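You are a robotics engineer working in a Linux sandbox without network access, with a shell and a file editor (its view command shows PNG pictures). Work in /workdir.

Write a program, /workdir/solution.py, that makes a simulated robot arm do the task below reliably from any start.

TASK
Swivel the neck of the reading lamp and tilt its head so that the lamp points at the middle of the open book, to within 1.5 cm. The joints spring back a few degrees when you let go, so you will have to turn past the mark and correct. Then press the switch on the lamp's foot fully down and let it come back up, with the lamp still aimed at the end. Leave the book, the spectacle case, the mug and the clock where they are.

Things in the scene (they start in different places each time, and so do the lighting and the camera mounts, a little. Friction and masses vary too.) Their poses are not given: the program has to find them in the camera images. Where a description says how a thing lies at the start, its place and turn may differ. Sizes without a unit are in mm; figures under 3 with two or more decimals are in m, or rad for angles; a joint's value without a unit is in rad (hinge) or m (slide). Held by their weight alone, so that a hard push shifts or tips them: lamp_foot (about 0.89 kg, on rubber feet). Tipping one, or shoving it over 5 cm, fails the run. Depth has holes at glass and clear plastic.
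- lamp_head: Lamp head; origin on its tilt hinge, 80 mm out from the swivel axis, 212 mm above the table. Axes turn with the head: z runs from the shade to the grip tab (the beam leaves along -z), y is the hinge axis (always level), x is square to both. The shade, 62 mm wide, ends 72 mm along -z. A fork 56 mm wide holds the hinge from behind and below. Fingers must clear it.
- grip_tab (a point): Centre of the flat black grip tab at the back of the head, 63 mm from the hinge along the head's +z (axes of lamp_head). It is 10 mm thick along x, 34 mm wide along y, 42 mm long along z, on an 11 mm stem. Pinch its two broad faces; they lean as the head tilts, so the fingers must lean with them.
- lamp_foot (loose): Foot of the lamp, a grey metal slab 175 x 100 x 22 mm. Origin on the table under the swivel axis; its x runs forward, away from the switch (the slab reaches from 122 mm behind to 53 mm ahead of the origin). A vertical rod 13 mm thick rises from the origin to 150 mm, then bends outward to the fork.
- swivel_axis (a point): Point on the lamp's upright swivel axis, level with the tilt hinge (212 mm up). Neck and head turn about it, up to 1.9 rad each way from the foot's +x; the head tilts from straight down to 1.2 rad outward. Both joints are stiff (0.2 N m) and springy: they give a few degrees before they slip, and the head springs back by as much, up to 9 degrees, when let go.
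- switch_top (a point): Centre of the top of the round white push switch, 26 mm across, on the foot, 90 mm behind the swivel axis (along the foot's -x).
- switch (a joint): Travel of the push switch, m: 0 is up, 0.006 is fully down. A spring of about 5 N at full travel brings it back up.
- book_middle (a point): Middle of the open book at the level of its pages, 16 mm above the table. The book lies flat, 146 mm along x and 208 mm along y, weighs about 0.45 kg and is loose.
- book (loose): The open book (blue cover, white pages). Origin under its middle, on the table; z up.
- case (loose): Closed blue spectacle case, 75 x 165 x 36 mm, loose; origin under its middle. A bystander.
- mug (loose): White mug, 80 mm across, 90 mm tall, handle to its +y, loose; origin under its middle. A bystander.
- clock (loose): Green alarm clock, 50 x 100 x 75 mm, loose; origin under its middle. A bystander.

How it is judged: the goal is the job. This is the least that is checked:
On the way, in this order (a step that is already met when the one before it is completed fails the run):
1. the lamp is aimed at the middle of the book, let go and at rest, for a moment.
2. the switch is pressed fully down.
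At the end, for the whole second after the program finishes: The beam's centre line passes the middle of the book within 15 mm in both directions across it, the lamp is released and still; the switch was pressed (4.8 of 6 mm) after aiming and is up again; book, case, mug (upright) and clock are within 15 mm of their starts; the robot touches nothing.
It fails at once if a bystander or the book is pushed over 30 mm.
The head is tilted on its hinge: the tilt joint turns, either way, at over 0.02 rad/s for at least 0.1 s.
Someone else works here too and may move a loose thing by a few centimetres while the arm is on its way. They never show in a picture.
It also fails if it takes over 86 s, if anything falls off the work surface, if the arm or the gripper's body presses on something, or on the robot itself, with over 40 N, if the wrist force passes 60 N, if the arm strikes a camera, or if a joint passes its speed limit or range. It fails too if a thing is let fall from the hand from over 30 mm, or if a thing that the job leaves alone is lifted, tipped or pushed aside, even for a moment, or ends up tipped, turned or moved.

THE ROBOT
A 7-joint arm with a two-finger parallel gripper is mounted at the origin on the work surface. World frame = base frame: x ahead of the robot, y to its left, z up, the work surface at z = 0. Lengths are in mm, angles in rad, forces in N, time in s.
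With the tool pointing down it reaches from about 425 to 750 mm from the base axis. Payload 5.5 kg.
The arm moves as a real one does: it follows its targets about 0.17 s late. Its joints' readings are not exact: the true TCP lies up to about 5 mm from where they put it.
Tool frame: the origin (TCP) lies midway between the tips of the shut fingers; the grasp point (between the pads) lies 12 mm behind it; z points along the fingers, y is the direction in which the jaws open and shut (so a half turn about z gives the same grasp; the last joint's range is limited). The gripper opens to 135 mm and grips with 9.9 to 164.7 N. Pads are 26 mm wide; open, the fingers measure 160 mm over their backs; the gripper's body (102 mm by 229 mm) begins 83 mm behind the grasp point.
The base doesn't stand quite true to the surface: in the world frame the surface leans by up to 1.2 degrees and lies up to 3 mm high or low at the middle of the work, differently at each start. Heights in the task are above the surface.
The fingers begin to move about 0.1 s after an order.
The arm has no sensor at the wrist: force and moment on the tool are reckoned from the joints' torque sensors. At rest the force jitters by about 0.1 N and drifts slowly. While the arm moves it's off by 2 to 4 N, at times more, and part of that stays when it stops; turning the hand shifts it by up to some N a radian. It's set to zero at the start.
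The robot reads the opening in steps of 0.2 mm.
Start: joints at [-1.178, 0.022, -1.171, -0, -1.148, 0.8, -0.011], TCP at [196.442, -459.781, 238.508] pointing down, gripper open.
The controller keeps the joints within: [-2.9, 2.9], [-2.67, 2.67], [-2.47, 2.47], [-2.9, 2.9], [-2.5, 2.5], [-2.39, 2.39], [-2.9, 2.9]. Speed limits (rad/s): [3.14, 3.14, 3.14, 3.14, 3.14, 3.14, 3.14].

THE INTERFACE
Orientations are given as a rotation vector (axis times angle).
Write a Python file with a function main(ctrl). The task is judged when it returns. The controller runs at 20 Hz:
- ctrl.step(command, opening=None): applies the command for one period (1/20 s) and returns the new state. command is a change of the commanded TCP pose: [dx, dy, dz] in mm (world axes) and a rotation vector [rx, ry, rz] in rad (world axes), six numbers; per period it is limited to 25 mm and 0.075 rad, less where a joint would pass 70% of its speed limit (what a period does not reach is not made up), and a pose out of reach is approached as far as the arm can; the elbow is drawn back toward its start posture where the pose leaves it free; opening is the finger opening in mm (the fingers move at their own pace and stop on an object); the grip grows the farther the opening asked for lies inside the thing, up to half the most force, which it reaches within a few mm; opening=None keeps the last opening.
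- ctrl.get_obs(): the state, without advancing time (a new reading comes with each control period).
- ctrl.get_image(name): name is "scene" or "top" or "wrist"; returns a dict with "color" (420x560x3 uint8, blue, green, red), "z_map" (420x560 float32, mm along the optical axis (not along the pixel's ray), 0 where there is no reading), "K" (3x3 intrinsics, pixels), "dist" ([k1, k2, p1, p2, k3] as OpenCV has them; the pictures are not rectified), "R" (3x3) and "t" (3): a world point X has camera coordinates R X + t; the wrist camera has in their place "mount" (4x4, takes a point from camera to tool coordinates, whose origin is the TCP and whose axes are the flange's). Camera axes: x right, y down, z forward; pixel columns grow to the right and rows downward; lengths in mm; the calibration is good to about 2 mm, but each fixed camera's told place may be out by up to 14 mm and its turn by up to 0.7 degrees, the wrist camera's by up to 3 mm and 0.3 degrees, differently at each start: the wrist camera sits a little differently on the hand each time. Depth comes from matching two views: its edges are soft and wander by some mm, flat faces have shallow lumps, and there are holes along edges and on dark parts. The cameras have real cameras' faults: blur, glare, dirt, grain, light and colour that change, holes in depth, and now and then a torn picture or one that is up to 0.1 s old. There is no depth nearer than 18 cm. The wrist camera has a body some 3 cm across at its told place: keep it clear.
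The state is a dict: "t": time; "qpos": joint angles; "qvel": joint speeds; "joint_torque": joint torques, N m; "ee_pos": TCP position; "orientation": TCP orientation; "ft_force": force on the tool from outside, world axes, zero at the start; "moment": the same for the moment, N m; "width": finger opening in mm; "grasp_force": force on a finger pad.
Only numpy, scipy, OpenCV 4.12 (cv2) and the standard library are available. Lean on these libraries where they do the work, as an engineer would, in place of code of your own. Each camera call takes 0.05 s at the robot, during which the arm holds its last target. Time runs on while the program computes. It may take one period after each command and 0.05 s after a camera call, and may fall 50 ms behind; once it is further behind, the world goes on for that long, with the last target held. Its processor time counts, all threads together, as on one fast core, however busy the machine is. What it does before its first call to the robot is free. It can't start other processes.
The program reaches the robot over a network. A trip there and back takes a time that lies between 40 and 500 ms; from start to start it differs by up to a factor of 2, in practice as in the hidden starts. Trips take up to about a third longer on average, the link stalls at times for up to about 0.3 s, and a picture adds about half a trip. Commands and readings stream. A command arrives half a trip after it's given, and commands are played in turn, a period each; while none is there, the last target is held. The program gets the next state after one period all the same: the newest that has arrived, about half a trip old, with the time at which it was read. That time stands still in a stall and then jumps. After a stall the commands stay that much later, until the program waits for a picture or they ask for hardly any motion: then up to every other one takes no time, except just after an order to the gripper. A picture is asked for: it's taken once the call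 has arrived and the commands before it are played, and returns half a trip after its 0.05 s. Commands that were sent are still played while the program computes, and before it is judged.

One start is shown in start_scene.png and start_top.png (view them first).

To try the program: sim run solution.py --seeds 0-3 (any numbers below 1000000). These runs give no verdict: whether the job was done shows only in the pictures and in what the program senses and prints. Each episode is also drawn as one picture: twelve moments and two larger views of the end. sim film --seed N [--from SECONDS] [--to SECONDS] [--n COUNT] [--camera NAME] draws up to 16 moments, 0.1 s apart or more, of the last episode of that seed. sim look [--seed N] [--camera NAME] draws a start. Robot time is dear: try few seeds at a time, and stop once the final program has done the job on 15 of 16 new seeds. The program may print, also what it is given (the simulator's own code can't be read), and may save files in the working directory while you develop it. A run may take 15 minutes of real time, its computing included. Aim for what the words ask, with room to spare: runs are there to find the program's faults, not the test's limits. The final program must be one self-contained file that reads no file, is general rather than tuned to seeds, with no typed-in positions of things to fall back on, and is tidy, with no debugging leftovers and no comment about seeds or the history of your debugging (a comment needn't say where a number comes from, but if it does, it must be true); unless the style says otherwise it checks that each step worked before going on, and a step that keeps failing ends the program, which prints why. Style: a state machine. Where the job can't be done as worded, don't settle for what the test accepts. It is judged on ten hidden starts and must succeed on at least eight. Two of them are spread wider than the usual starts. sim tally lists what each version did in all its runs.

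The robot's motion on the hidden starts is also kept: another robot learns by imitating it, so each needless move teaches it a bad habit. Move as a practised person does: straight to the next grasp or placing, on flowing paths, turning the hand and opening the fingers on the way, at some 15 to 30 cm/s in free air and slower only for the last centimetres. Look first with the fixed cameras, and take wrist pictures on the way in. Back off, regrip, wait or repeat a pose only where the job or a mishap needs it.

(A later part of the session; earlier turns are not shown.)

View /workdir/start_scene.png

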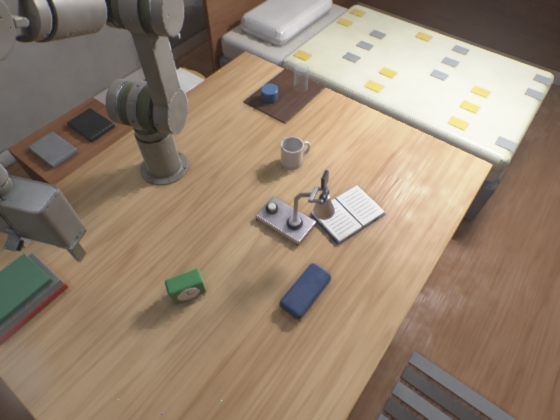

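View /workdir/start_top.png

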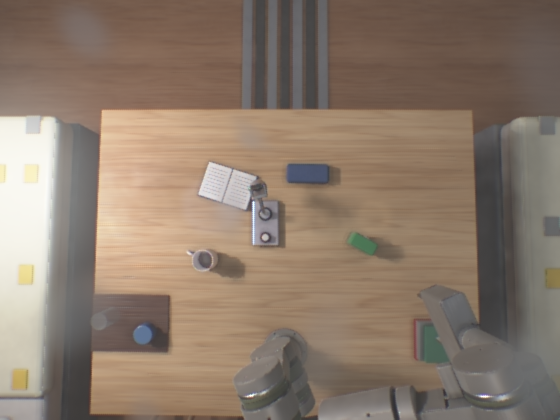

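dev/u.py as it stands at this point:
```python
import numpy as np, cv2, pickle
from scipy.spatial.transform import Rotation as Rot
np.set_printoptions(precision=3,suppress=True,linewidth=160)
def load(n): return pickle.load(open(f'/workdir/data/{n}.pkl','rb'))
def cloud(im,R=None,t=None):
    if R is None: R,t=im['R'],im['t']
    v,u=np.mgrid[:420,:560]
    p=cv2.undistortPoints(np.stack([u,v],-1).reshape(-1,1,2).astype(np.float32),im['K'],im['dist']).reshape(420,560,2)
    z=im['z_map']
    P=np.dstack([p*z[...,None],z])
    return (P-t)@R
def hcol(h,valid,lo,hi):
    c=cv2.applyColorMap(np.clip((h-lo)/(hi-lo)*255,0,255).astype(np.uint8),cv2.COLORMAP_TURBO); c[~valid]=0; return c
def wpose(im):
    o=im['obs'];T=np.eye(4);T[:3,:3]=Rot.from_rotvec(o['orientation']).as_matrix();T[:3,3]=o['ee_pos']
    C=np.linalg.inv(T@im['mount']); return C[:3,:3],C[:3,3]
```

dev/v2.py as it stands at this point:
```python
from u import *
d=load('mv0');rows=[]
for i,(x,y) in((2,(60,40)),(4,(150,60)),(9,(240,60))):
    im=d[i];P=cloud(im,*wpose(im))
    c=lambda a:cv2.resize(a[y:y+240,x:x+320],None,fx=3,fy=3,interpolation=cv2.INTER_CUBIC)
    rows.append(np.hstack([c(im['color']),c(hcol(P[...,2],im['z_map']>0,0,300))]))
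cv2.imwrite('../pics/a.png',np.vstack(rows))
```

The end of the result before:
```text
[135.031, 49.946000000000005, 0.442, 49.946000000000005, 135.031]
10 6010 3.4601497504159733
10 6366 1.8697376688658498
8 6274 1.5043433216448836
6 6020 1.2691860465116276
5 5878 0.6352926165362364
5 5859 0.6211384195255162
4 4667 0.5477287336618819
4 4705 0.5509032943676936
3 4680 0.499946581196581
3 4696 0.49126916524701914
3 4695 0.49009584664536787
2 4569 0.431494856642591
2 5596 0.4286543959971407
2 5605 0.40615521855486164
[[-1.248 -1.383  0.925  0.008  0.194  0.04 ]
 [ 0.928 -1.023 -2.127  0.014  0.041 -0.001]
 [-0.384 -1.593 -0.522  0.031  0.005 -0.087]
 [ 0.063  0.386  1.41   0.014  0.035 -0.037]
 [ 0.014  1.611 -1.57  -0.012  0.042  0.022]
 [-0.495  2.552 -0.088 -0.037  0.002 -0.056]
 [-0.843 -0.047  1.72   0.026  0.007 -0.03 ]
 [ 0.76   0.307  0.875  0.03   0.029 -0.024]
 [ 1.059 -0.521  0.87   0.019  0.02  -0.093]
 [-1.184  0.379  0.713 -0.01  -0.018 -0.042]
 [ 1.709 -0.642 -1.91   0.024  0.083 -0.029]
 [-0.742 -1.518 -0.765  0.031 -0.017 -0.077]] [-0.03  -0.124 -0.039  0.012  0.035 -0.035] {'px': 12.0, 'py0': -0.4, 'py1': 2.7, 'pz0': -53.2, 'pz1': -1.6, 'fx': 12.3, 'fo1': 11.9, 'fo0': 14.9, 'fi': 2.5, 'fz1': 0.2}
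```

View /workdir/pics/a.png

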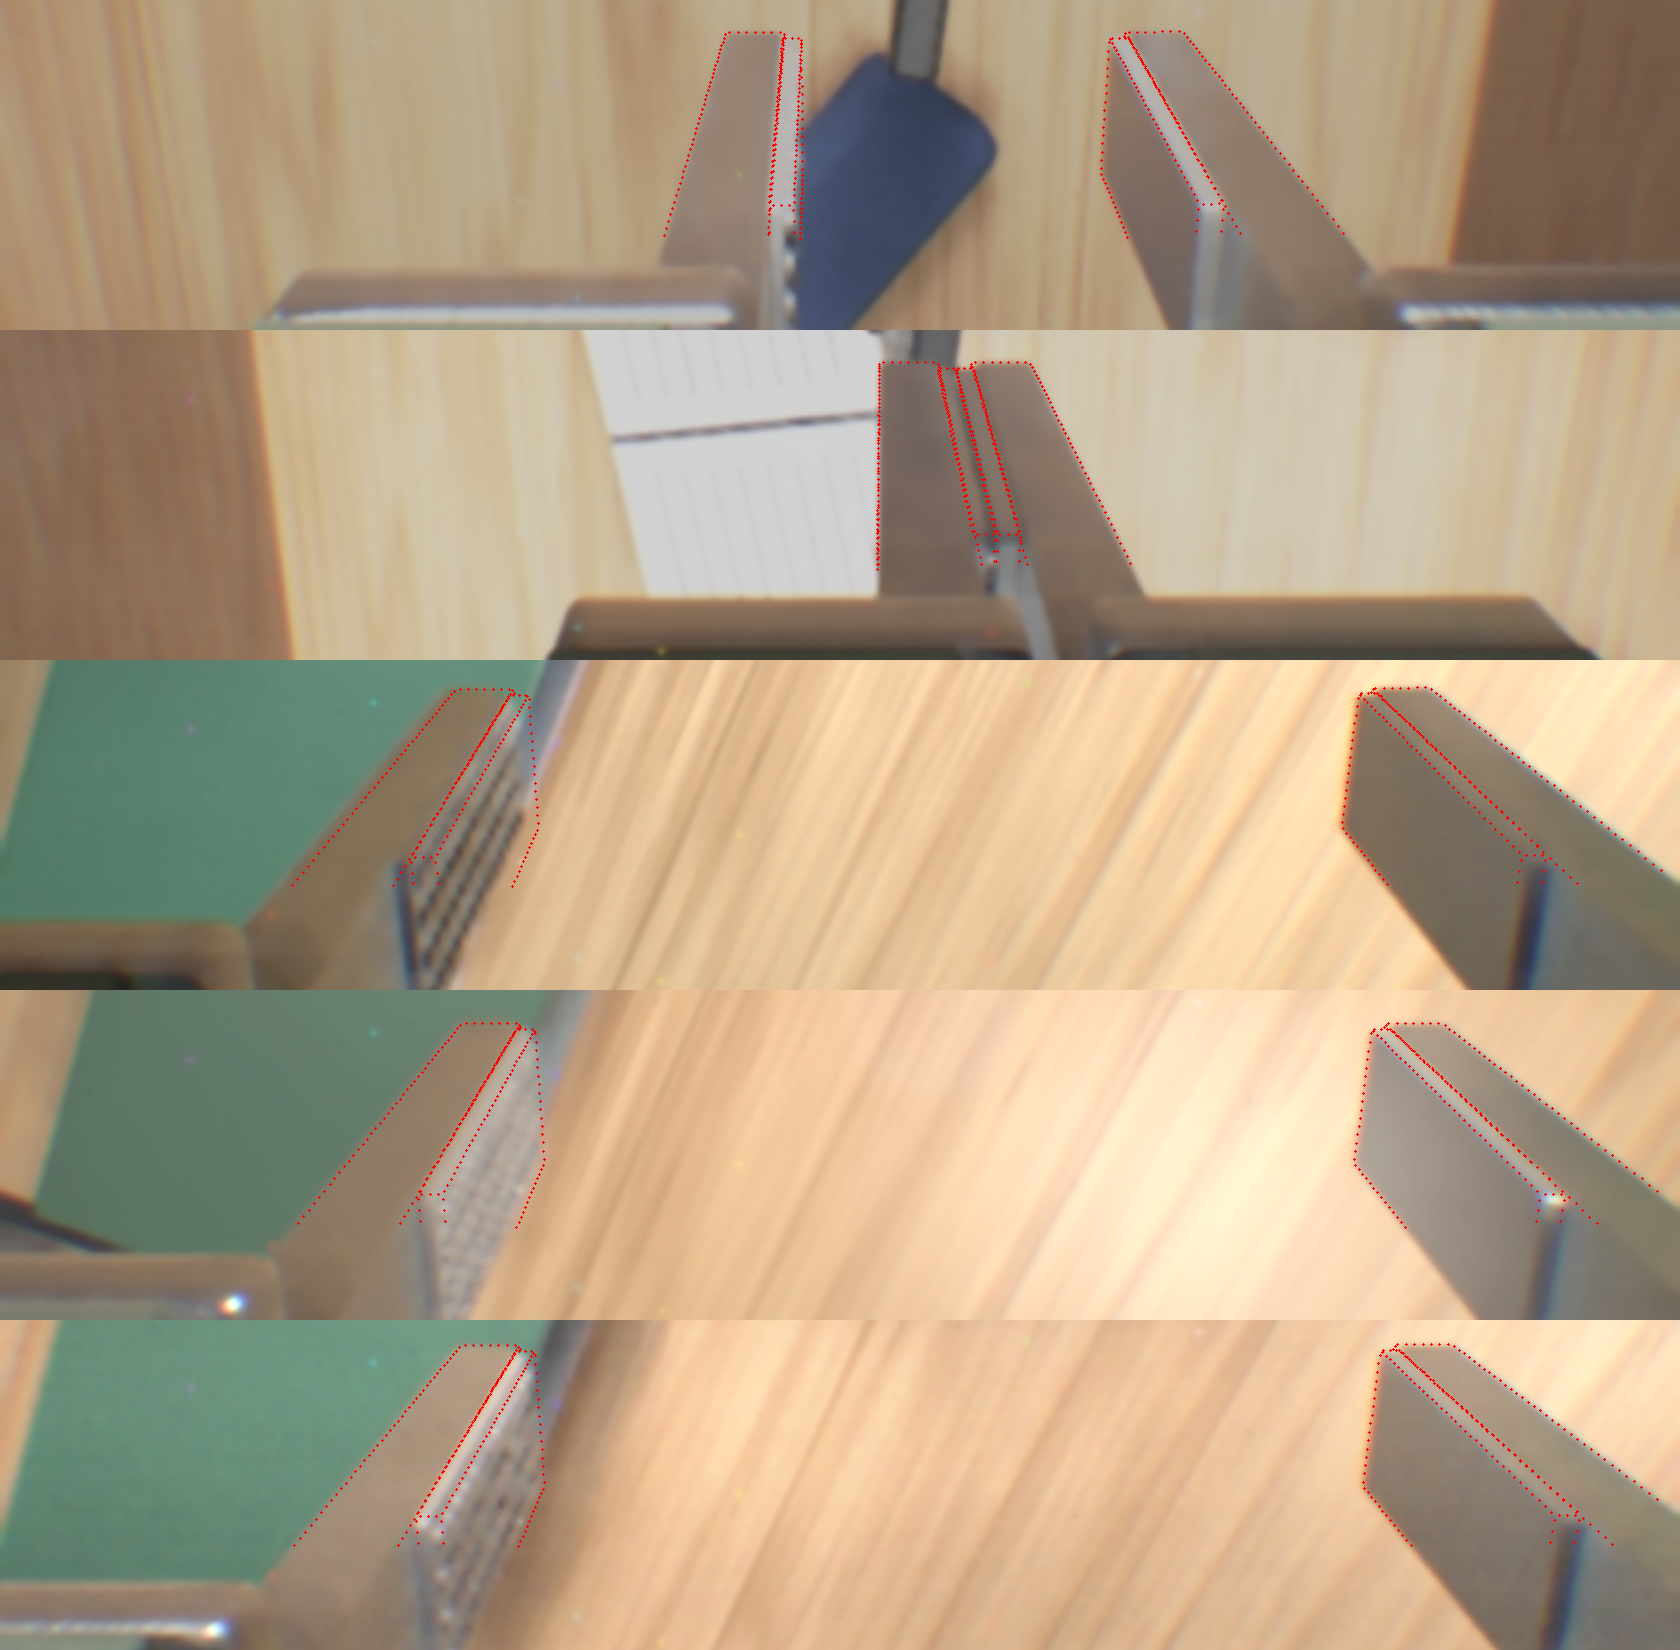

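```bash
cd /workdir; cat > solution.py <<'E'
"""Aim a reading lamp at an open book, then press its switch.

A state machine (class Job) does the work. Lamp and book are measured by fitting solid models
to the depth points and colour edges of a picture. Lengths are in mm and angles in rad; a frame
is a 4x4 matrix that takes points into the world.
"""
from dataclasses import dataclass, replace

import cv2
import numpy as np
from numpy.linalg import inv, norm
from scipy.interpolate import BPoly
from scipy.optimize import least_squares
from scipy.spatial.transform import Rotation, Slerp

# The lamp and the book
NECK_REACH = 80.0
HINGE_HEIGHT = 212.0
TAB_THICKNESS = 10.0
SWITCH_TOP = (-90.0, 0.0, 42.5)
SWITCH_TRAVEL = 6.0
SLAB_SIZE = (168.0, 95.0, 22.0)
SLAB_MIDDLE = -34.0
BOOK_SIZE = (142.0, 202.0, 16.0)
MOST_SWIVEL = 1.9
MOST_TILT = 1.2
USUAL_SPRING_BACK = np.radians([5.0, 5.0])  # swivel, tilt

# The hand's place along the head's z axis, and its openings
SIGHT_AT = 135.0
GRIP_AT = 53.0
OPEN = 54.0
PINCH = 9.0

PERIOD = 0.05
AIM_TOLERANCE = 7.0


class StepFailed(Exception):
    """A step did not work; `resume` is the state that may put it right."""

    def __init__(self, why, resume=None):
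        super().__init__(why)
        self.resume = resume


# ---------------------------------------------------------------- geometry

def unit(vectors):
    return vectors / norm(vectors, axis=-1, keepdims=True)


def dots(a, b):
    return np.einsum("ij,ij->i", a, b)


def wrap(angle):
    return (angle + np.pi) % (2 * np.pi) - np.pi


def frame(origin=(0, 0, 0), rotvec=(0, 0, 0)):
    matrix = np.eye(4)
    matrix[:3, :3] = cv2.Rodrigues(np.array(rotvec, float))[0]
    matrix[:3, 3] = origin
    return matrix


def carry(matrix, points):
    return np.asarray(points) @ matrix[:3, :3].T + matrix[:3, 3]


def box(xs, ys, zs, ys_top=None):
    """The two end faces of a box, which may taper in y."""
    return [np.array([(xs[0], y[0], z), (xs[1], y[0], z), (xs[1], y[1], z), (xs[0], y[1], z)], float)
            for y, z in zip((ys, ys_top or ys), zs)]


def tube(start, end, radius, end_radius=None, sides=12):
    """The two end faces of a cylinder or cone."""
    axis = unit(np.subtract(end, start, dtype=float))
    across = unit(np.cross(axis, (1, 0, 0) if abs(axis[1]) > 0.9 else (0, 1, 0)))
    angles = np.linspace(0, 2 * np.pi, sides, endpoint=False)[:, None]
    ring = np.cos(angles) * across + np.sin(angles) * np.cross(axis, across)
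    return [start + radius * ring, end + (end_radius or radius) * ring]


class Part:
    """A rigid union of convex solids, with a spot every `pitch` along their edges."""

    def __init__(self, *solids, pitch=3.0, creases=True):
        self.solids, edges = [], []
        for low, high in solids:
            count = len(low)
            sides = unit(np.cross(np.roll(low, -1, 0) - low, high - low))
            up = unit(np.cross(low[1] - low[0], low[2] - low[1]))
            normals = np.vstack([sides, -up, up])
            self.solids.append(np.c_[normals, -dots(normals, np.vstack([low, low[0], high[0]]))])
            for i in range(count):
                j = (i + 1) % count
                for a, b, neighbour, sharp in ((low[i], low[j], -up, True), (high[i], high[j], up, True),
                                               (low[i], high[i], sides[i - 1], count == 4)):
                    spots = np.linspace(a, b, 2 * int(np.ceil(norm(b - a) / pitch)) + 1)[1::2]
                    traits = np.r_[unit(b - a), sides[i], neighbour, sharp and creases]
                    edges.append(np.c_[spots, np.tile(traits, (len(spots), 1))])
        self.spots, self.tangents, self.left, self.right, sharp = np.hsplit(np.vstack(edges), [3, 6, 9, 12])
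        self.sharp = sharp[:, 0] > 0

    def nearest(self, points):
        """Each point's signed distance from the surface, and the normal there."""
        gaps, normals = np.full(len(points), np.inf), np.zeros((len(points), 3))
        for planes in self.solids:
            levels = planes[:, :3] @ points.T + planes[:, 3:]
            gap = levels.max(0)
            closer = gap < gaps
            gaps[closer], normals[closer] = gap[closer], planes[levels[:, closer].argmax(0), :3]
        return gaps, normals

    def hides(self, eye, points):
        """Whether the part lies between the eye and each point."""
        hidden = np.zeros(len(points), bool)
        rays = (eye - points).T
        for planes in self.solids:
            closing = planes[:, :3] @ rays + 1e-9
            share = (planes[:, :3] @ eye + planes[:, 3] + 0.3)[:, None] / closing
            hidden |= np.where(closing > 0, share, 0).max(0) < np.where(closing > 0, 1, share).min(0)
        return hidden

    def outline(self, eye):
        """Spots and tangents of the silhouette and of the creases that face the eye."""
        left, right = (dots(eye - self.spots, side) > 0 for side in (self.left, self.right))
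        keep = (left != right) | (left & self.sharp)
        return self.spots[keep], self.tangents[keep]


FOOT = Part(box((-118, 50), (-47.5, 47.5), (2, 22)),
            tube((0, 0, 22), (0, 0, 25), 26.3, sides=28),
            tube((0, 0, 22), (0, 0, 38.3), 19, sides=20),
            tube((-90, 0, 22), (-90, 0, 32.4), 20.4, sides=24),
            tube((-90, 0, 22), SWITCH_TOP, 13, sides=16), pitch=7)
NECK = Part(tube((0, 0, 30), (0, 0, 150), 6.5),
            tube((0, 0, 150), (11, 0, 175.2), 6.4),
            tube((11, 0, 175.2), (48.8, 0, 198.4), 6.4),
            box((43.5, 54.1), (-25, 25), (192.4, 204.4)),
            tube((48.8, -23, 198.4), (80, -23, 212), 4.6),
            tube((48.8, 23, 198.4), (80, 23, 212), 4.6),
            tube((80, -29.6, 212), (80, 29.6, 212), 4, sides=8), pitch=4)
HEAD = Part(box((-4.6, 4.6), (-16.3, 16.3), (42.5, 83.6)),
            tube((0, 0, 0), (0, 0, 43), 5.5),
            tube((0, -15.6, 0), (0, 15.6, 0), 9.2),
            tube((0, 0, -71), (0, 0, -4), 31, 12.4, sides=36))
BOOK = Part(box((-73, 73), (-104, 104), (0, 4)),
            box((-70, 70), (2, 99), (1, 16)),
            box((-70, 70), (-99, -2), (1, 16)), pitch=6)
FINGER = Part(box((-12.3, 12.3), (-0.2, 14.9), (-70, 0), (-0.2, 11.9)), pitch=1.5, creases=False)
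PALM = Part(box((-90, 28), (-115, 115), (-100, -95)), pitch=100)


@dataclass
class Lamp:
    """The lamp on the table: where its swivel axis stands, and how foot, neck and head are turned."""
    table: np.ndarray
    place: np.ndarray
    foot_yaw: float
    angles: np.ndarray  # the neck's heading on the table, the head's tilt

    def frames(self):
        """Frames of foot, neck and head."""
        neck = self.table @ frame(self.place, (0, 0, self.angles[0]))
        head = neck @ frame((NECK_REACH, 0, HINGE_HEIGHT), (0, -self.angles[1], 0))
        return self.table @ frame(self.place, (0, 0, self.foot_yaw)), neck, head

    def bodies(self):
        return list(zip((FOOT, NECK, HEAD), self.frames()))

    def angles_towards(self, point):
        x, y, z = carry(inv(self.table), point) - self.place
        heading = self.angles[0] + wrap(np.arctan2(y, x) - self.angles[0])
        return np.array([heading, np.arctan2(np.hypot(x, y) - NECK_REACH, HINGE_HEIGHT - z)])

    def miss(self, point):
        """How far the point lies from the beam's centre line, in both directions across it."""
        return carry(inv(self.frames()[2]), point)[:2]


@dataclass
class Book:
    table: np.ndarray
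    place: np.ndarray
    yaw: float

    def bodies(self):
        return [(BOOK, self.table @ frame(self.place, (0, 0, self.yaw)))]

    def middle(self):
        return carry(self.table, self.place + (0, 0, BOOK_SIZE[2]))


# ---------------------------------------------------------------- vision

class View:
    """One rectified picture, with the pose of the camera and of the hand when it was taken."""

    def __init__(self, image, state):
        self.K = image["K"]
        self.tool = frame(state["ee_pos"], state["orientation"])
        self.opening = state["width"]
        self.on_wrist = "mount" in image
        if self.on_wrist:
            self.camera = self.tool @ image["mount"]
        else:
            self.camera = inv(np.vstack([np.c_[image["R"], image["t"]], (0, 0, 0, 1)]))
        self.size = image["z_map"].shape[::-1]
        maps = cv2.initUndistortRectifyMap(self.K, image["dist"], None, self.K, self.size, cv2.CV_32FC1)
        colour = cv2.remap(cv2.medianBlur(image["color"], 3), *maps, cv2.INTER_LINEAR).astype(np.float32)
        self.colour = cv2.GaussianBlur(colour * (150 / max(np.median(colour[::8, ::8]), 1)), (3, 3), 0.6)
        depth = cv2.remap(image["z_map"], *maps, cv2.INTER_NEAREST)
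        jump = cv2.morphologyEx(depth, cv2.MORPH_GRADIENT, np.ones((3, 3)))
        self.depth = np.where((depth > 0) & (jump < 0.04 * depth), depth, np.nan)
        self.table = self.cloud = self.height = None

    def fingers(self, shift=(0, 0, 0)):
        return [(FINGER, self.tool @ frame(shift, (0, 0, turn)) @ frame((0, self.opening / 2, 0)))
                for turn in (0, np.pi)]

    def hand(self):
        return self.fingers() + [(PALM, self.tool)]

    def project(self, points):
        pixels = carry(inv(self.camera), points) @ self.K.T
        return pixels[:, :2] / pixels[:, 2:]

    def find_table(self):
        """Fit the table's plane, and work out the height above it of all that is not the hand."""
        rows, columns = np.nonzero(np.isfinite(self.depth))
        rays = np.c_[columns, rows, np.ones(len(rows))] @ inv(self.K).T
        cloud = carry(self.camera, rays * self.depth[rows, columns, None])
        x, y, z = carry(inv(self.tool), cloud).T
        if self.on_wrist:
            free = z > 6
        else:
            free = (z > 30) | (abs(x) > np.where(z > -70, 40, 70)) | (abs(y) > 150)
        self.cloud = cloud[free]

        x, y, z = self.cloud[::37].T
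        near = (abs(z) < 50) & (x > 200) & (np.hypot(x, y) < 1000)
        if near.sum() < 200:
            raise StepFailed("the table is not in the picture")
        basis, z = np.c_[x, y, np.ones(len(x))][near], z[near]
        plane = np.array([0, 0, np.median(z)])
        for scale in (6, 2):
            plane = least_squares(lambda p: basis @ p - z, plane, lambda p: basis.copy(), loss="arctan",
                                  f_scale=scale, x_scale=(0.01, 0.01, 5), ftol=1e-4).x
        self.table = frame((0, 0, plane[2]), (plane[1], -plane[0], 0))
        self.height = np.full(self.depth.shape, np.nan, np.float32)
        self.height[rows[free], columns[free]] = carry(inv(self.table), self.cloud)[:, 2]

    def tall_points(self):
        """Points, in table coordinates, within the arm's reach and at heights only the lamp has."""
        height = self.height[np.isfinite(self.height)]
        points = carry(inv(self.table), self.cloud[(height > 115) & (height < 305)])
        distance = norm(points[:, :2], axis=1)
        return points[(points[:, 0] > 200) & (distance > 300) & (distance < 950)]

    def find_slab(self, size, centre, radius, yaws, taken=None):
        """Place and yaw, within a radius of a centre, of the slab that best explains the heights."""
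        cell, rim = 4.0, 4
        height = np.where(self.height < 60, self.height, np.nan)
        if taken is not None:
            cv2.fillConvexPoly(height, cv2.convexHull(np.int32(self.project(taken))), np.nan)
        votes = [np.nan_to_num(np.clip(2 - abs(height - level) / 4, -1, 1)) for level in (size[2], 0)]
        inner = tuple(2 * int(side / cell / 2) + 1 for side in size[:2])
        outer = tuple(side + 2 * rim for side in inner)
        half = int(radius / cell) + max(outer) // 2
        to_grid = np.array([[cell, 0, -cell * half], [0, cell, -cell * half], [0, 0, 0], [0, 0, 1]])
        away = cell * norm(np.mgrid[-half:half + 1, -half:half + 1], axis=0) / radius
        penalty = np.where(away > 1, np.inf, 10 * away).astype(np.float32)
        found = []
        for yaw in yaws:
            grid = frame((*centre[:2], size[2]), (0, 0, yaw)) @ to_grid
            warp = self.K @ (inv(self.camera) @ self.table @ grid)[:3]
            top, bare = (cv2.warpPerspective(vote, warp, away.shape, flags=cv2.WARP_INVERSE_MAP)
                         for vote in votes)
            score = (cv2.boxFilter(top - bare, -1, inner, normalize=False)
                     + cv2.boxFilter(bare, -1, outer, normalize=False) - penalty)
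            _, best, _, spot = cv2.minMaxLoc(score)
            found.append((best, np.r_[(grid @ (*spot, 1))[:2], 0], yaw))
        return max(found, key=lambda entry: entry[0])[1:]

    def visible_outlines(self, bodies, blockers):
        """For each body, the spots and tangents of its outline that nothing hides."""
        eye = self.camera[:3, 3]
        outlines = [part.outline(carry(inv(pose), eye)) for part, pose in bodies]
        points = np.vstack([carry(pose, spots) for (_, pose), (spots, _) in zip(bodies, outlines)])
        pixels = self.project(points)
        seen = ((pixels > 8) & (pixels < np.subtract(self.size, 8))).all(1)
        for part, pose in bodies + blockers:
            seen[seen] = ~part.hides(carry(inv(pose), eye), carry(inv(pose), points[seen]))
        masks = np.split(seen, np.cumsum([len(spots) for spots, _ in outlines])[:-1])
        return [(spots[mask], tangents[mask]) for (spots, tangents), mask in zip(outlines, masks)]

    def edge_ties(self, pose, spots, tangents, reach):
        """Tie outline spots to the planes of sight through the colour edges within `reach` pixels."""
        if not len(spots):
            return np.empty((0, 7))
        points = carry(pose, spots)
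        pixels = self.project(points)
        along = unit(self.project(carry(pose, spots + tangents)) - pixels)
        across = along[:, ::-1] * (1, -1)
        offsets = np.arange(-reach - 1, reach + 1.01, 0.25)
        line = pixels[:, None] + offsets[:, None] * across[:, None]
        profile = sum(cv2.remap(self.colour, np.float32(line + k * along[:, None]), None, cv2.INTER_CUBIC)
                      for k in (-0.7, 0.7)) / 2
        slope = norm(profile[:, 4:] - profile[:, :-4], axis=2)
        middle, offsets = slope[:, 1:-1], offsets[3:-3]
        peaks = middle * ((middle >= slope[:, 2:]) & (middle > slope[:, :-2]) & (middle > 7))
        pixels += offsets[(np.sqrt(peaks) * np.exp(-(offsets / reach) ** 2)).argmax(1), None] * across
        to_camera = inv(self.camera)
        planes = np.c_[across, -dots(across, pixels)] @ self.K @ to_camera[:3]
        return np.c_[spots, planes / carry(to_camera, points)[:, 2:] / (reach / 3)][peaks.any(1)]


def depth_ties(bodies, points, reach):
    """Tie each body's surface to the depth points that lie nearest to it, and within `reach`."""
    local = [carry(inv(pose), points) for _, pose in bodies]
    nearest = [part.nearest(own) for (part, _), own in zip(bodies, local)]
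    least = np.min([gaps for gaps, _ in nearest], 0)
    ties = []
    for (_, pose), own, (gaps, normals) in zip(bodies, local, nearest):
        facing = normals @ pose[:3, :3].T
        planes = np.c_[facing, -dots(facing, points)] / (reach / 2)
        ties.append(np.c_[own - gaps[:, None] * normals, planes][(gaps == least) & (abs(gaps) < reach)])
    return ties


def fit(view, bodies_at, guess, spread, rounds, points=None, blockers=()):
    """Fit a model's parameters to a view; return them and the share of its outline that was found.

    Each round names a reach for depth points (mm) and one for colour edges (pixels). A tie is a
    spot on a body and a weighted plane in the world on which that spot should lie.
    """
    shift, found = np.zeros(len(guess)), 0.0
    for depth_reach, edge_reach in rounds:
        bodies = bodies_at(guess + shift * spread)
        ties = depth_ties(bodies, points, depth_reach) if depth_reach else [np.empty((0, 7))] * len(bodies)
        if edge_reach:
            outlines = view.visible_outlines(bodies, list(blockers))
            edges = [view.edge_ties(pose, *outline, edge_reach) for (_, pose), outline in zip(bodies, outlines)]
            found = sum(map(len, edges)) / max(sum(len(spots) for spots, _ in outlines), 30)
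            ties = [np.vstack(pair) for pair in zip(ties, edges)]
        terms = [(tie[:, 3:, None] * np.c_[tie[:, :3], np.ones(len(tie))][:, None]).reshape(-1, 16)
                 for tie in ties]

        def residuals(trial):
            errors = np.concatenate([term @ pose.ravel()
                                     for term, (_, pose) in zip(terms, bodies_at(guess + trial * spread))])
            return np.r_[np.sign(errors) * np.sqrt(np.log1p(errors ** 2)), trial]

        shift = least_squares(residuals, shift, method="lm", ftol=1e-3).x
    return guess + shift * spread, found


def fit_lamp(view, lamp, rounds, place_spread=30.0, yaw_spread=0.2):
    def lamp_at(values):
        return Lamp(view.table, values[:3], values[3], values[4:])

    points = view.tall_points()
    hinge = carry(inv(lamp.table), lamp.frames()[2][:3, 3])
    points = points[norm(points[:, :2] - hinge[:2], axis=1) < 150]
    if len(points) < 20:
        raise StepFailed("the lamp is not in the picture")
    points = carry(view.table, points[::len(points) // 600 + 1])
    values, found = fit(view, lambda values: lamp_at(values).bodies(),
                        np.r_[lamp.place[:2], 0, lamp.foot_yaw, lamp.angles],
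                        np.array([place_spread, place_spread, 1, yaw_spread, 0.3, 0.3]),
                        rounds, points, view.hand())
    return lamp_at(values), found


def fit_book(view, book, lamp, reaches, spread=10.0):
    def book_at(values):
        return Book(view.table, values[:3], values[3])

    values, found = fit(view, lambda values: book_at(values).bodies(), np.r_[book.place[:2], 0, book.yaw],
                        np.array([spread, spread, 0.5, spread / 100]), [(0, reach) for reach in reaches],
                        blockers=lamp.bodies() + view.hand())
    return book_at(values), found


def fit_mount(view):
    """The wrist camera's offset on the hand, from where it sees the fingers."""
    shift, found = fit(view, view.fingers, np.zeros(3), np.full(3, 1.5), [(0, 9), (0, 5), (0, 2)],
                       blockers=[(PALM, view.tool)])
    return -shift if found > 0.5 and norm(shift) < 6 else np.zeros(3)


def survey(view, lamp=None, book=None):
    """Find lamp and book with a fixed camera, from scratch or near where they were last seen."""
    view.find_table()
    tall = view.tall_points()
    if len(tall) < 20:
        raise StepFailed("the lamp is not in the picture")
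    any_yaw, small_turns = np.arange(0, np.pi, 0.1), np.arange(-0.4, 0.41, 0.08)
    if lamp is None:
        head = np.median(tall, 0)
        book = Book(view.table, *view.find_slab(BOOK_SIZE, head, 350, any_yaw))
        middle, yaw = view.find_slab(SLAB_SIZE, head, 150, any_yaw, carry(book.bodies()[0][1], BOOK.spots))
        ends = [(carry(frame(middle, (0, 0, turn)), (-SLAB_MIDDLE, 0, 0)), turn) for turn in (yaw, yaw - np.pi)]
        place, yaw = min(ends, key=lambda end: abs(norm((head - end[0])[:2]) - NECK_REACH))
        heading = np.arctan2(head[1] - place[1], head[0] - place[0])
        lamp = Lamp(view.table, place, yaw, np.array([heading, MOST_TILT / 3]))
    else:
        book = Book(view.table, *view.find_slab(BOOK_SIZE, book.place, 100, book.yaw + small_turns))
        middle = carry(frame(lamp.place, (0, 0, lamp.foot_yaw)), (SLAB_MIDDLE, 0, 0))
        middle, yaw = view.find_slab(SLAB_SIZE, middle, 90, lamp.foot_yaw + small_turns,
                                     carry(book.bodies()[0][1], BOOK.spots))
        lamp = Lamp(view.table, carry(frame(middle, (0, 0, yaw)), (-SLAB_MIDDLE, 0, 0)), yaw, lamp.angles)
    lamp, lamp_found = fit_lamp(view, lamp, [(25, 0), (15, 4), (12, 2.5), (12, 1.5)], 6.0)
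    book, book_found = fit_book(view, book, lamp, (3, 2, 1.5))
    view.found = lamp_found, book_found
    if min(lamp_found, book_found) < 0.5:
        raise StepFailed("the fixed camera shows no clear lamp and book")
    return lamp, book


# ---------------------------------------------------------------- motion

def curve(start, end, *handles):
    """A path, from share 0 to 1, along a Bezier curve, with the hand turning on the way."""
    line = BPoly(np.array([start[:3, 3], *handles, end[:3, 3]])[:, None], [0, 1])
    turn = Slerp([0, 1], Rotation.from_matrix([start[:3, :3], end[:3, :3]]))
    shares = np.linspace(0, 1, 80)
    return [frame(origin, rotvec) for origin, rotvec in zip(line(shares), turn(shares).as_rotvec())]


class Arm:
    """The robot, with the pose it was last told to take."""

    def __init__(self, ctrl):
        self.ctrl = ctrl
        self.state = ctrl.get_obs()
        self.target = self.pose()

    def pose(self):
        return frame(self.state["ee_pos"], self.state["orientation"])

    def step(self, target=None, opening=None):
        target = self.target if target is None else target
        turn = Rotation.from_matrix(target[:3, :3] @ self.target[:3, :3].T).as_rotvec()
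        self.state = self.ctrl.step(np.r_[target[:3, 3] - self.target[:3, 3], turn], opening)
        self.target = target

    def follow(self, path, speed, turn_rate=1.1, ramp=0.4, opening=None):
        """Run along a list of poses, easing in and out over `ramp` seconds."""
        path = np.array(path)
        origins, turns = path[:, :3, 3], Rotation.from_matrix(path[:, :3, :3])
        spans = np.maximum(norm(np.diff(origins, axis=0), axis=1) / speed,
                           (turns[1:] * turns[:-1].inv()).magnitude() / turn_rate)
        times = np.r_[0, np.cumsum(spans + 1e-6)]
        pace = np.convolve(np.ones(int(np.ceil(times[-1] / PERIOD))), np.hanning(round(ramp / PERIOD) + 2)[1:-1])
        ticks = np.minimum(np.cumsum(pace) / pace.sum(), 1) * times[-1]
        for tick, rotvec in zip(ticks, Slerp(times, turns)(ticks).as_rotvec()):
            pose = frame([np.interp(tick, times, axis) for axis in origins.T], rotvec)
            self.step(pose, opening(pose) if callable(opening) else opening)

    def wait(self, condition, patience, opening=None):
        """Hold still until the state meets a condition; say whether it did in time."""
        for _ in range(round(patience / PERIOD)):
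            self.step(opening=opening)
            opening = None
            if condition(self.state):
                return True
        return False

    def settle(self):
        self.wait(lambda state: abs(state["qvel"]).max() < 0.01, 1.5)

    def view(self, camera):
        image = self.ctrl.get_image(camera)
        self.state = self.ctrl.get_obs()
        return View(image, self.state)


# ---------------------------------------------------------------- the job

class Job:
    """Each state is a method that does one step, checks it and returns the next state."""

    def __init__(self, ctrl):
        self.arm = Arm(ctrl)
        self.lamp = self.book = self.side = self.mount_shift = None
        self.spring_back = USUAL_SPRING_BACK.copy()
        self.held_at = self.direction = None
        self.turns = 0

    def run(self):
        state, failures = self.look, {}
        while state:
            try:
                state = state()
            except StepFailed as failure:
                name = state.__name__
                failures[name] = failures.get(name, 0) + 1
                print(f"{name}: {failure}")
                if failures[name] >= 3:
                    print(f"Stopped: '{name}' keeps failing.")
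                    return
                state = failure.resume or state

    def hand_on_tab(self, distance, angles=None):
        lamp = self.lamp if angles is None else replace(self.lamp, angles=angles)
        half_turn = np.pi * unit(np.array([1.0, self.side, 0]))
        return lamp.frames()[2] @ frame((0, 0, distance), half_turn)

    def wrist_view(self):
        self.arm.settle()
        view = self.arm.view("wrist")
        self.arm.target = view.tool
        if self.mount_shift is None:
            self.mount_shift = fit_mount(view)
        view.camera[:3, 3] += view.tool[:3, :3] @ self.mount_shift
        view.find_table()
        return view

    def look(self):
        lamp, self.book = survey(self.arm.view("top"))
        self.lamp = replace(lamp, table=np.eye(4))
        self.side = np.sign(wrap(lamp.angles_towards(self.book.middle())[0] - lamp.foot_yaw))
        return self.approach

    def approach(self):
        start, end = self.arm.target, self.hand_on_tab(SIGHT_AT)
        crest = 0.25 * start[:3, 3] + 0.75 * end[:3, 3]
        crest[2] = end[2, 3] + 50
        self.arm.follow(curve(start, end, crest), 280, 1.2, 0.5, OPEN)
        return self.sight

    def sight(self):
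        far_lamp, book = survey(self.arm.view("scene"), self.lamp, self.book)
        view = self.wrist_view()
        lamp, _ = fit_lamp(view, far_lamp, [(60, 0), (40, 0), (20, 0), (10, 0)])
        self.lamp, found = fit_lamp(view, lamp, [(6, 7), (5, 4), (5, 2)])
        book = replace(book, place=book.place + self.lamp.place - far_lamp.place)
        self.book, book_found = fit_book(view, book, self.lamp, (7, 4, 2), 3.0)
        view.found = found, book_found
        if found < 0.5:
            raise StepFailed("the wrist camera shows no clear lamp")
        return self.grip

    def grip(self):
        start, end = self.arm.target, self.hand_on_tab(GRIP_AT)
        behind = -carry(inv(end), start[:3, 3])[2]
        handles = carry(end, [(0, 0, -0.9 * behind), (0, 0, -0.6 * behind)])
        self.arm.follow(curve(start, end, *handles), 150, 0.8)
        self.arm.wait(lambda state: state["grasp_force"] > 5 and state["width"] < 12, 2.0, PINCH)
        return self.turn

    def turn(self):
        goal = self.lamp.angles_towards(self.book.middle())
        self.direction = np.sign(goal - self.lamp.angles) * (abs(goal - self.lamp.angles) > 0.012)
        self.held_at = goal + self.direction * self.spring_back
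        self.arm.follow([self.hand_on_tab(GRIP_AT, angles)
                         for angles in np.linspace(self.lamp.angles, self.held_at, 60)], 100, 0.6)
        self.arm.settle()
        self.turns += 1
        return self.release

    def release(self):
        self.arm.wait(lambda state: state["width"] > OPEN - 1, 2.0, OPEN)
        return self.check

    def check(self):
        view = self.wrist_view()
        lamp = replace(self.lamp, angles=self.held_at - self.direction * self.spring_back)
        self.lamp, found = fit_lamp(view, lamp, [(20, 0), (10, 0), (6, 7), (5, 4), (5, 2)], 5.0, 0.03)
        self.book, book_found = fit_book(view, self.book, self.lamp, (8, 4, 2))
        view.found = found, book_found
        sprung = (self.held_at - self.lamp.angles) * self.direction
        self.spring_back = np.where(self.direction != 0, np.clip(sprung, 0.02, 0.2), self.spring_back)
        miss = self.lamp.miss(self.book.middle())
        print(f"turn {self.turns}: sprang back {np.degrees(sprung).round(1)} deg, beam off by {miss.round(1)} mm")
        if abs(miss).max() > AIM_TOLERANCE and self.turns < 4:
            return self.grip
        return self.travel

    def hand_on_switch(self, height):
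        return self.lamp.frames()[0] @ frame(np.add(SWITCH_TOP, (0, 0, height)), (0, np.pi - 0.08, 0))

    def travel(self):
        start, end = self.arm.target, self.hand_on_switch(6)
        above = end[:3, 3].copy()
        above[2] = start[2, 3]
        handles = carry(start, (0, 0, -90)), above + (0, 0, 90), above
        self.arm.follow(curve(start, end, *handles), 250, ramp=0.6,
                        opening=lambda pose: 0 if norm(pose[:3, 3] - start[:3, 3]) > 70 else None)
        return self.press

    def press(self):
        self.arm.settle()
        rest = self.arm.state["ft_force"][2]
        for height in np.arange(6, -12, -0.2):
            self.arm.step(self.hand_on_switch(height))
            if self.arm.state["ft_force"][2] - rest > 12:
                break
        self.arm.wait(lambda state: False, 0.6)
        self.arm.follow(curve(self.arm.target, self.hand_on_switch(30)), 150)


def main(ctrl):
    cv2.setNumThreads(1)
    Job(ctrl).run()
E
cd dev; cat > t1.py <<'E'
import sys,time; sys.path.insert(0,'/workdir')
from u import load
from solution import *
cv2.setNumThreads(1)
def draw(v,bodies,f=3):
    im=cv2.resize(np.uint8(np.clip(v.colour,0,255)),None,fx=f,fy=f,interpolation=cv2.INTER_CUBIC)
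    for (p,T),(s,_) in zip(bodies,v.visible_outlines(bodies,[(PALM,v.tool)])):
        for q in v.project(carry(T,s)): cv2.circle(im,tuple(np.int32(np.round(q*f+(f-1)/2))),int(f>2 and v.on_wrist),(0,0,255),-1)
    return im
if __name__=='__main__':
  ims=[]
  for s in range(12):
    d=load(f'f{s}')
    for cam in('top','scene'):
        t=time.process_time();v=View(d[cam],d['obs'])
        try: l,b=survey(v)
        except StepFailed as e: print(s,cam,e,getattr(v,'found',0));continue
        print(s,cam,l.place.round(1),np.degrees([l.foot_yaw,*l.angles]).round(1),(b.place-l.place).round(1),np.degrees([b.yaw,*l.angles_towards(b.middle())]).round(1),np.round(v.found,2),round(time.process_time()-t,2))
        c=np.int32(v.project(carry(v.table,[(l.place*.6+b.place*.4)+(0,0,60)]))[0]*3);im=draw(v,l.bodies()+b.bodies())
        ims.append(im[c[1]-190:c[1]+190,c[0]-190:c[0]+190])
  ims+=[ims[0]*0]*25
  cv2.imwrite('../pics/a.png',np.vstack([np.hstack(ims[i:i+5]) for i in range(0,25,5)]))
E
export OMP_NUM_THREADS=1 OPENBLAS_NUM_THREADS=1; python3 t1.py
```

View /workdir/pics/a.png

```text
0 top [516.8 -24.1  -0.5] [-14.8  -5.6  15.8] [174.4 143.4   0.1] [10.8 39.4 36.7] [0.97 0.99] 0.18
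0 scene [504.8 -27.1  -0.4] [-14.5  -6.7  15.5] [173.9 142.7   0.5] [11.2 39.4 36.6] [0.94 0.99] 0.21
1 top [548.4  11.4  -0.3] [12.3  8.9 10.6] [110.6 192.6  -0.1] [165.7  60.1  35.9] [0.97 0.99] 0.16
1 scene [562.6  -7.   -1.4] [13.4  8.8  9.6] [110.8 191.2   1.2] [165.8  59.9  35.9] [0.96 1.  ] 0.19
2 top [539.7  28.7  -0.5] [-12.7  -8.3  13.2] [135.2 118.1   0.2] [177.5  41.1  26.9] [0.91 1.  ] 0.2
2 scene [521.7  40.7   0.1] [-11.7  -8.9  13.2] [140.6 116.3  -0.1] [-2.8 39.6 27.6] [0.94 0.99] 0.21
3 top [519.1  28.6   0.7] [ 1.2 -8.   8.9] [ 128.  -160.    -0.9] [160.3 -51.3  32.4] [0.98 1.  ] 0.16
3 scene [516.9  26.2  -0.2] [-5.4  1.4  8.7] [ 133.4 -151.5    0.1] [160.6 -48.6  31.9] [0.84 0.99] 0.18
4 top [555.7 -64.6  -0.2] [-13.6  -8.6  10.2] [179.8 114.8  -0.1] [166.5  32.6  34.2] [0.95 0.96] 0.18
4 scene [554.8 -64.7  -2.8] [-10.3  -8.9   9. ] [178.  114.7   2.8] [170.9  32.8  34.3] [0.92 1.  ] 0.2
5 top [499.  126.8  -0.7] [ -6.4 -20.4   2.6] [140.6 123.3   0.4] [22.3 41.2 28.7] [0.92 0.99] 0.18
5 scene [491.1 107.4   0.1] [-14.8  -6.6   7.8] [139.9 141.1   0.1] [22.7 45.2 31.2] [0.84 1.  ] 0.2
6 top [531.9  -0.5  -0.1] [-3.7 10.6 11.7] [  92.  -152.1   -0.2] [155.2 -58.8  26.5] [0.98 0.99] 0.18
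6 scene [538.7   6.9  -0.4] [-3.1  9.3 12.2] [  96.2 -155.9    0.1] [155.5 -58.3  27.8] [0.93 0.98] 0.2
7 top [546.3 137.3   1.2] [ -8.  -13.5  14.4] [  94.4 -197.    -1.7] [170.5 -64.4  35. ] [0.96 1.  ] 0.19
7 scene [540.7 145.1  -3.1] [ -8.5 -13.2  15.2] [  92.5 -199.7    2.7] [169.9 -65.1  35.9] [0.92 1.  ] 0.17
8 top [514.5  16.2  -0. ] [ 7.8 19.2  5.5] [ 135.4 -166.6   -0.2] [  6.7 -50.9  34.5] [0.92 1.  ] 0.19
8 scene [538.   -2.9  -1. ] [ 8.7 28.8  8.7] [ 132.2 -149.5    0.7] [  6.7 -48.5  31.5] [0.84 1.  ] 0.26
9 top [576.9  54.8   1.3] [ 7.5 12.8 15.7] [ 154.9 -178.7   -1.5] [  2.8 -49.1  38.4] [0.95 0.92] 0.15
9 scene [556.4  56.4   1. ] [ 8.2 14.3 15.5] [ 157.1 -175.5   -1.2] [  4.3 -48.2  38.3] [0.95 1.  ] 0.17
10 top [519.3  -0.6  -0.1] [-11.  -10.    6.2] [ 109.8 -201.9    0.4] [ 15.9 -61.5  37.4] [0.93 1.  ] 0.16
10 scene [527.4  -8.6   0.3] [-19.    0.4   5.6] [ 118.  -187.6   -1. ] [ 15.8 -57.8  35.7] [0.86 0.99] 0.19
11 top [527.3  18.4   0.9] [10.2  1.9  9.2] [ 136.7 -136.1   -1.3] [  6.3 -44.9  29.8] [0.86 0.91] 0.18
11 scene [532.4  -6.8   0.8] [11.5 13.5 10.2] [ 137.6 -119.7   -0.9] [  7.  -41.   27.5] [0.82 1.  ] 0.2
```

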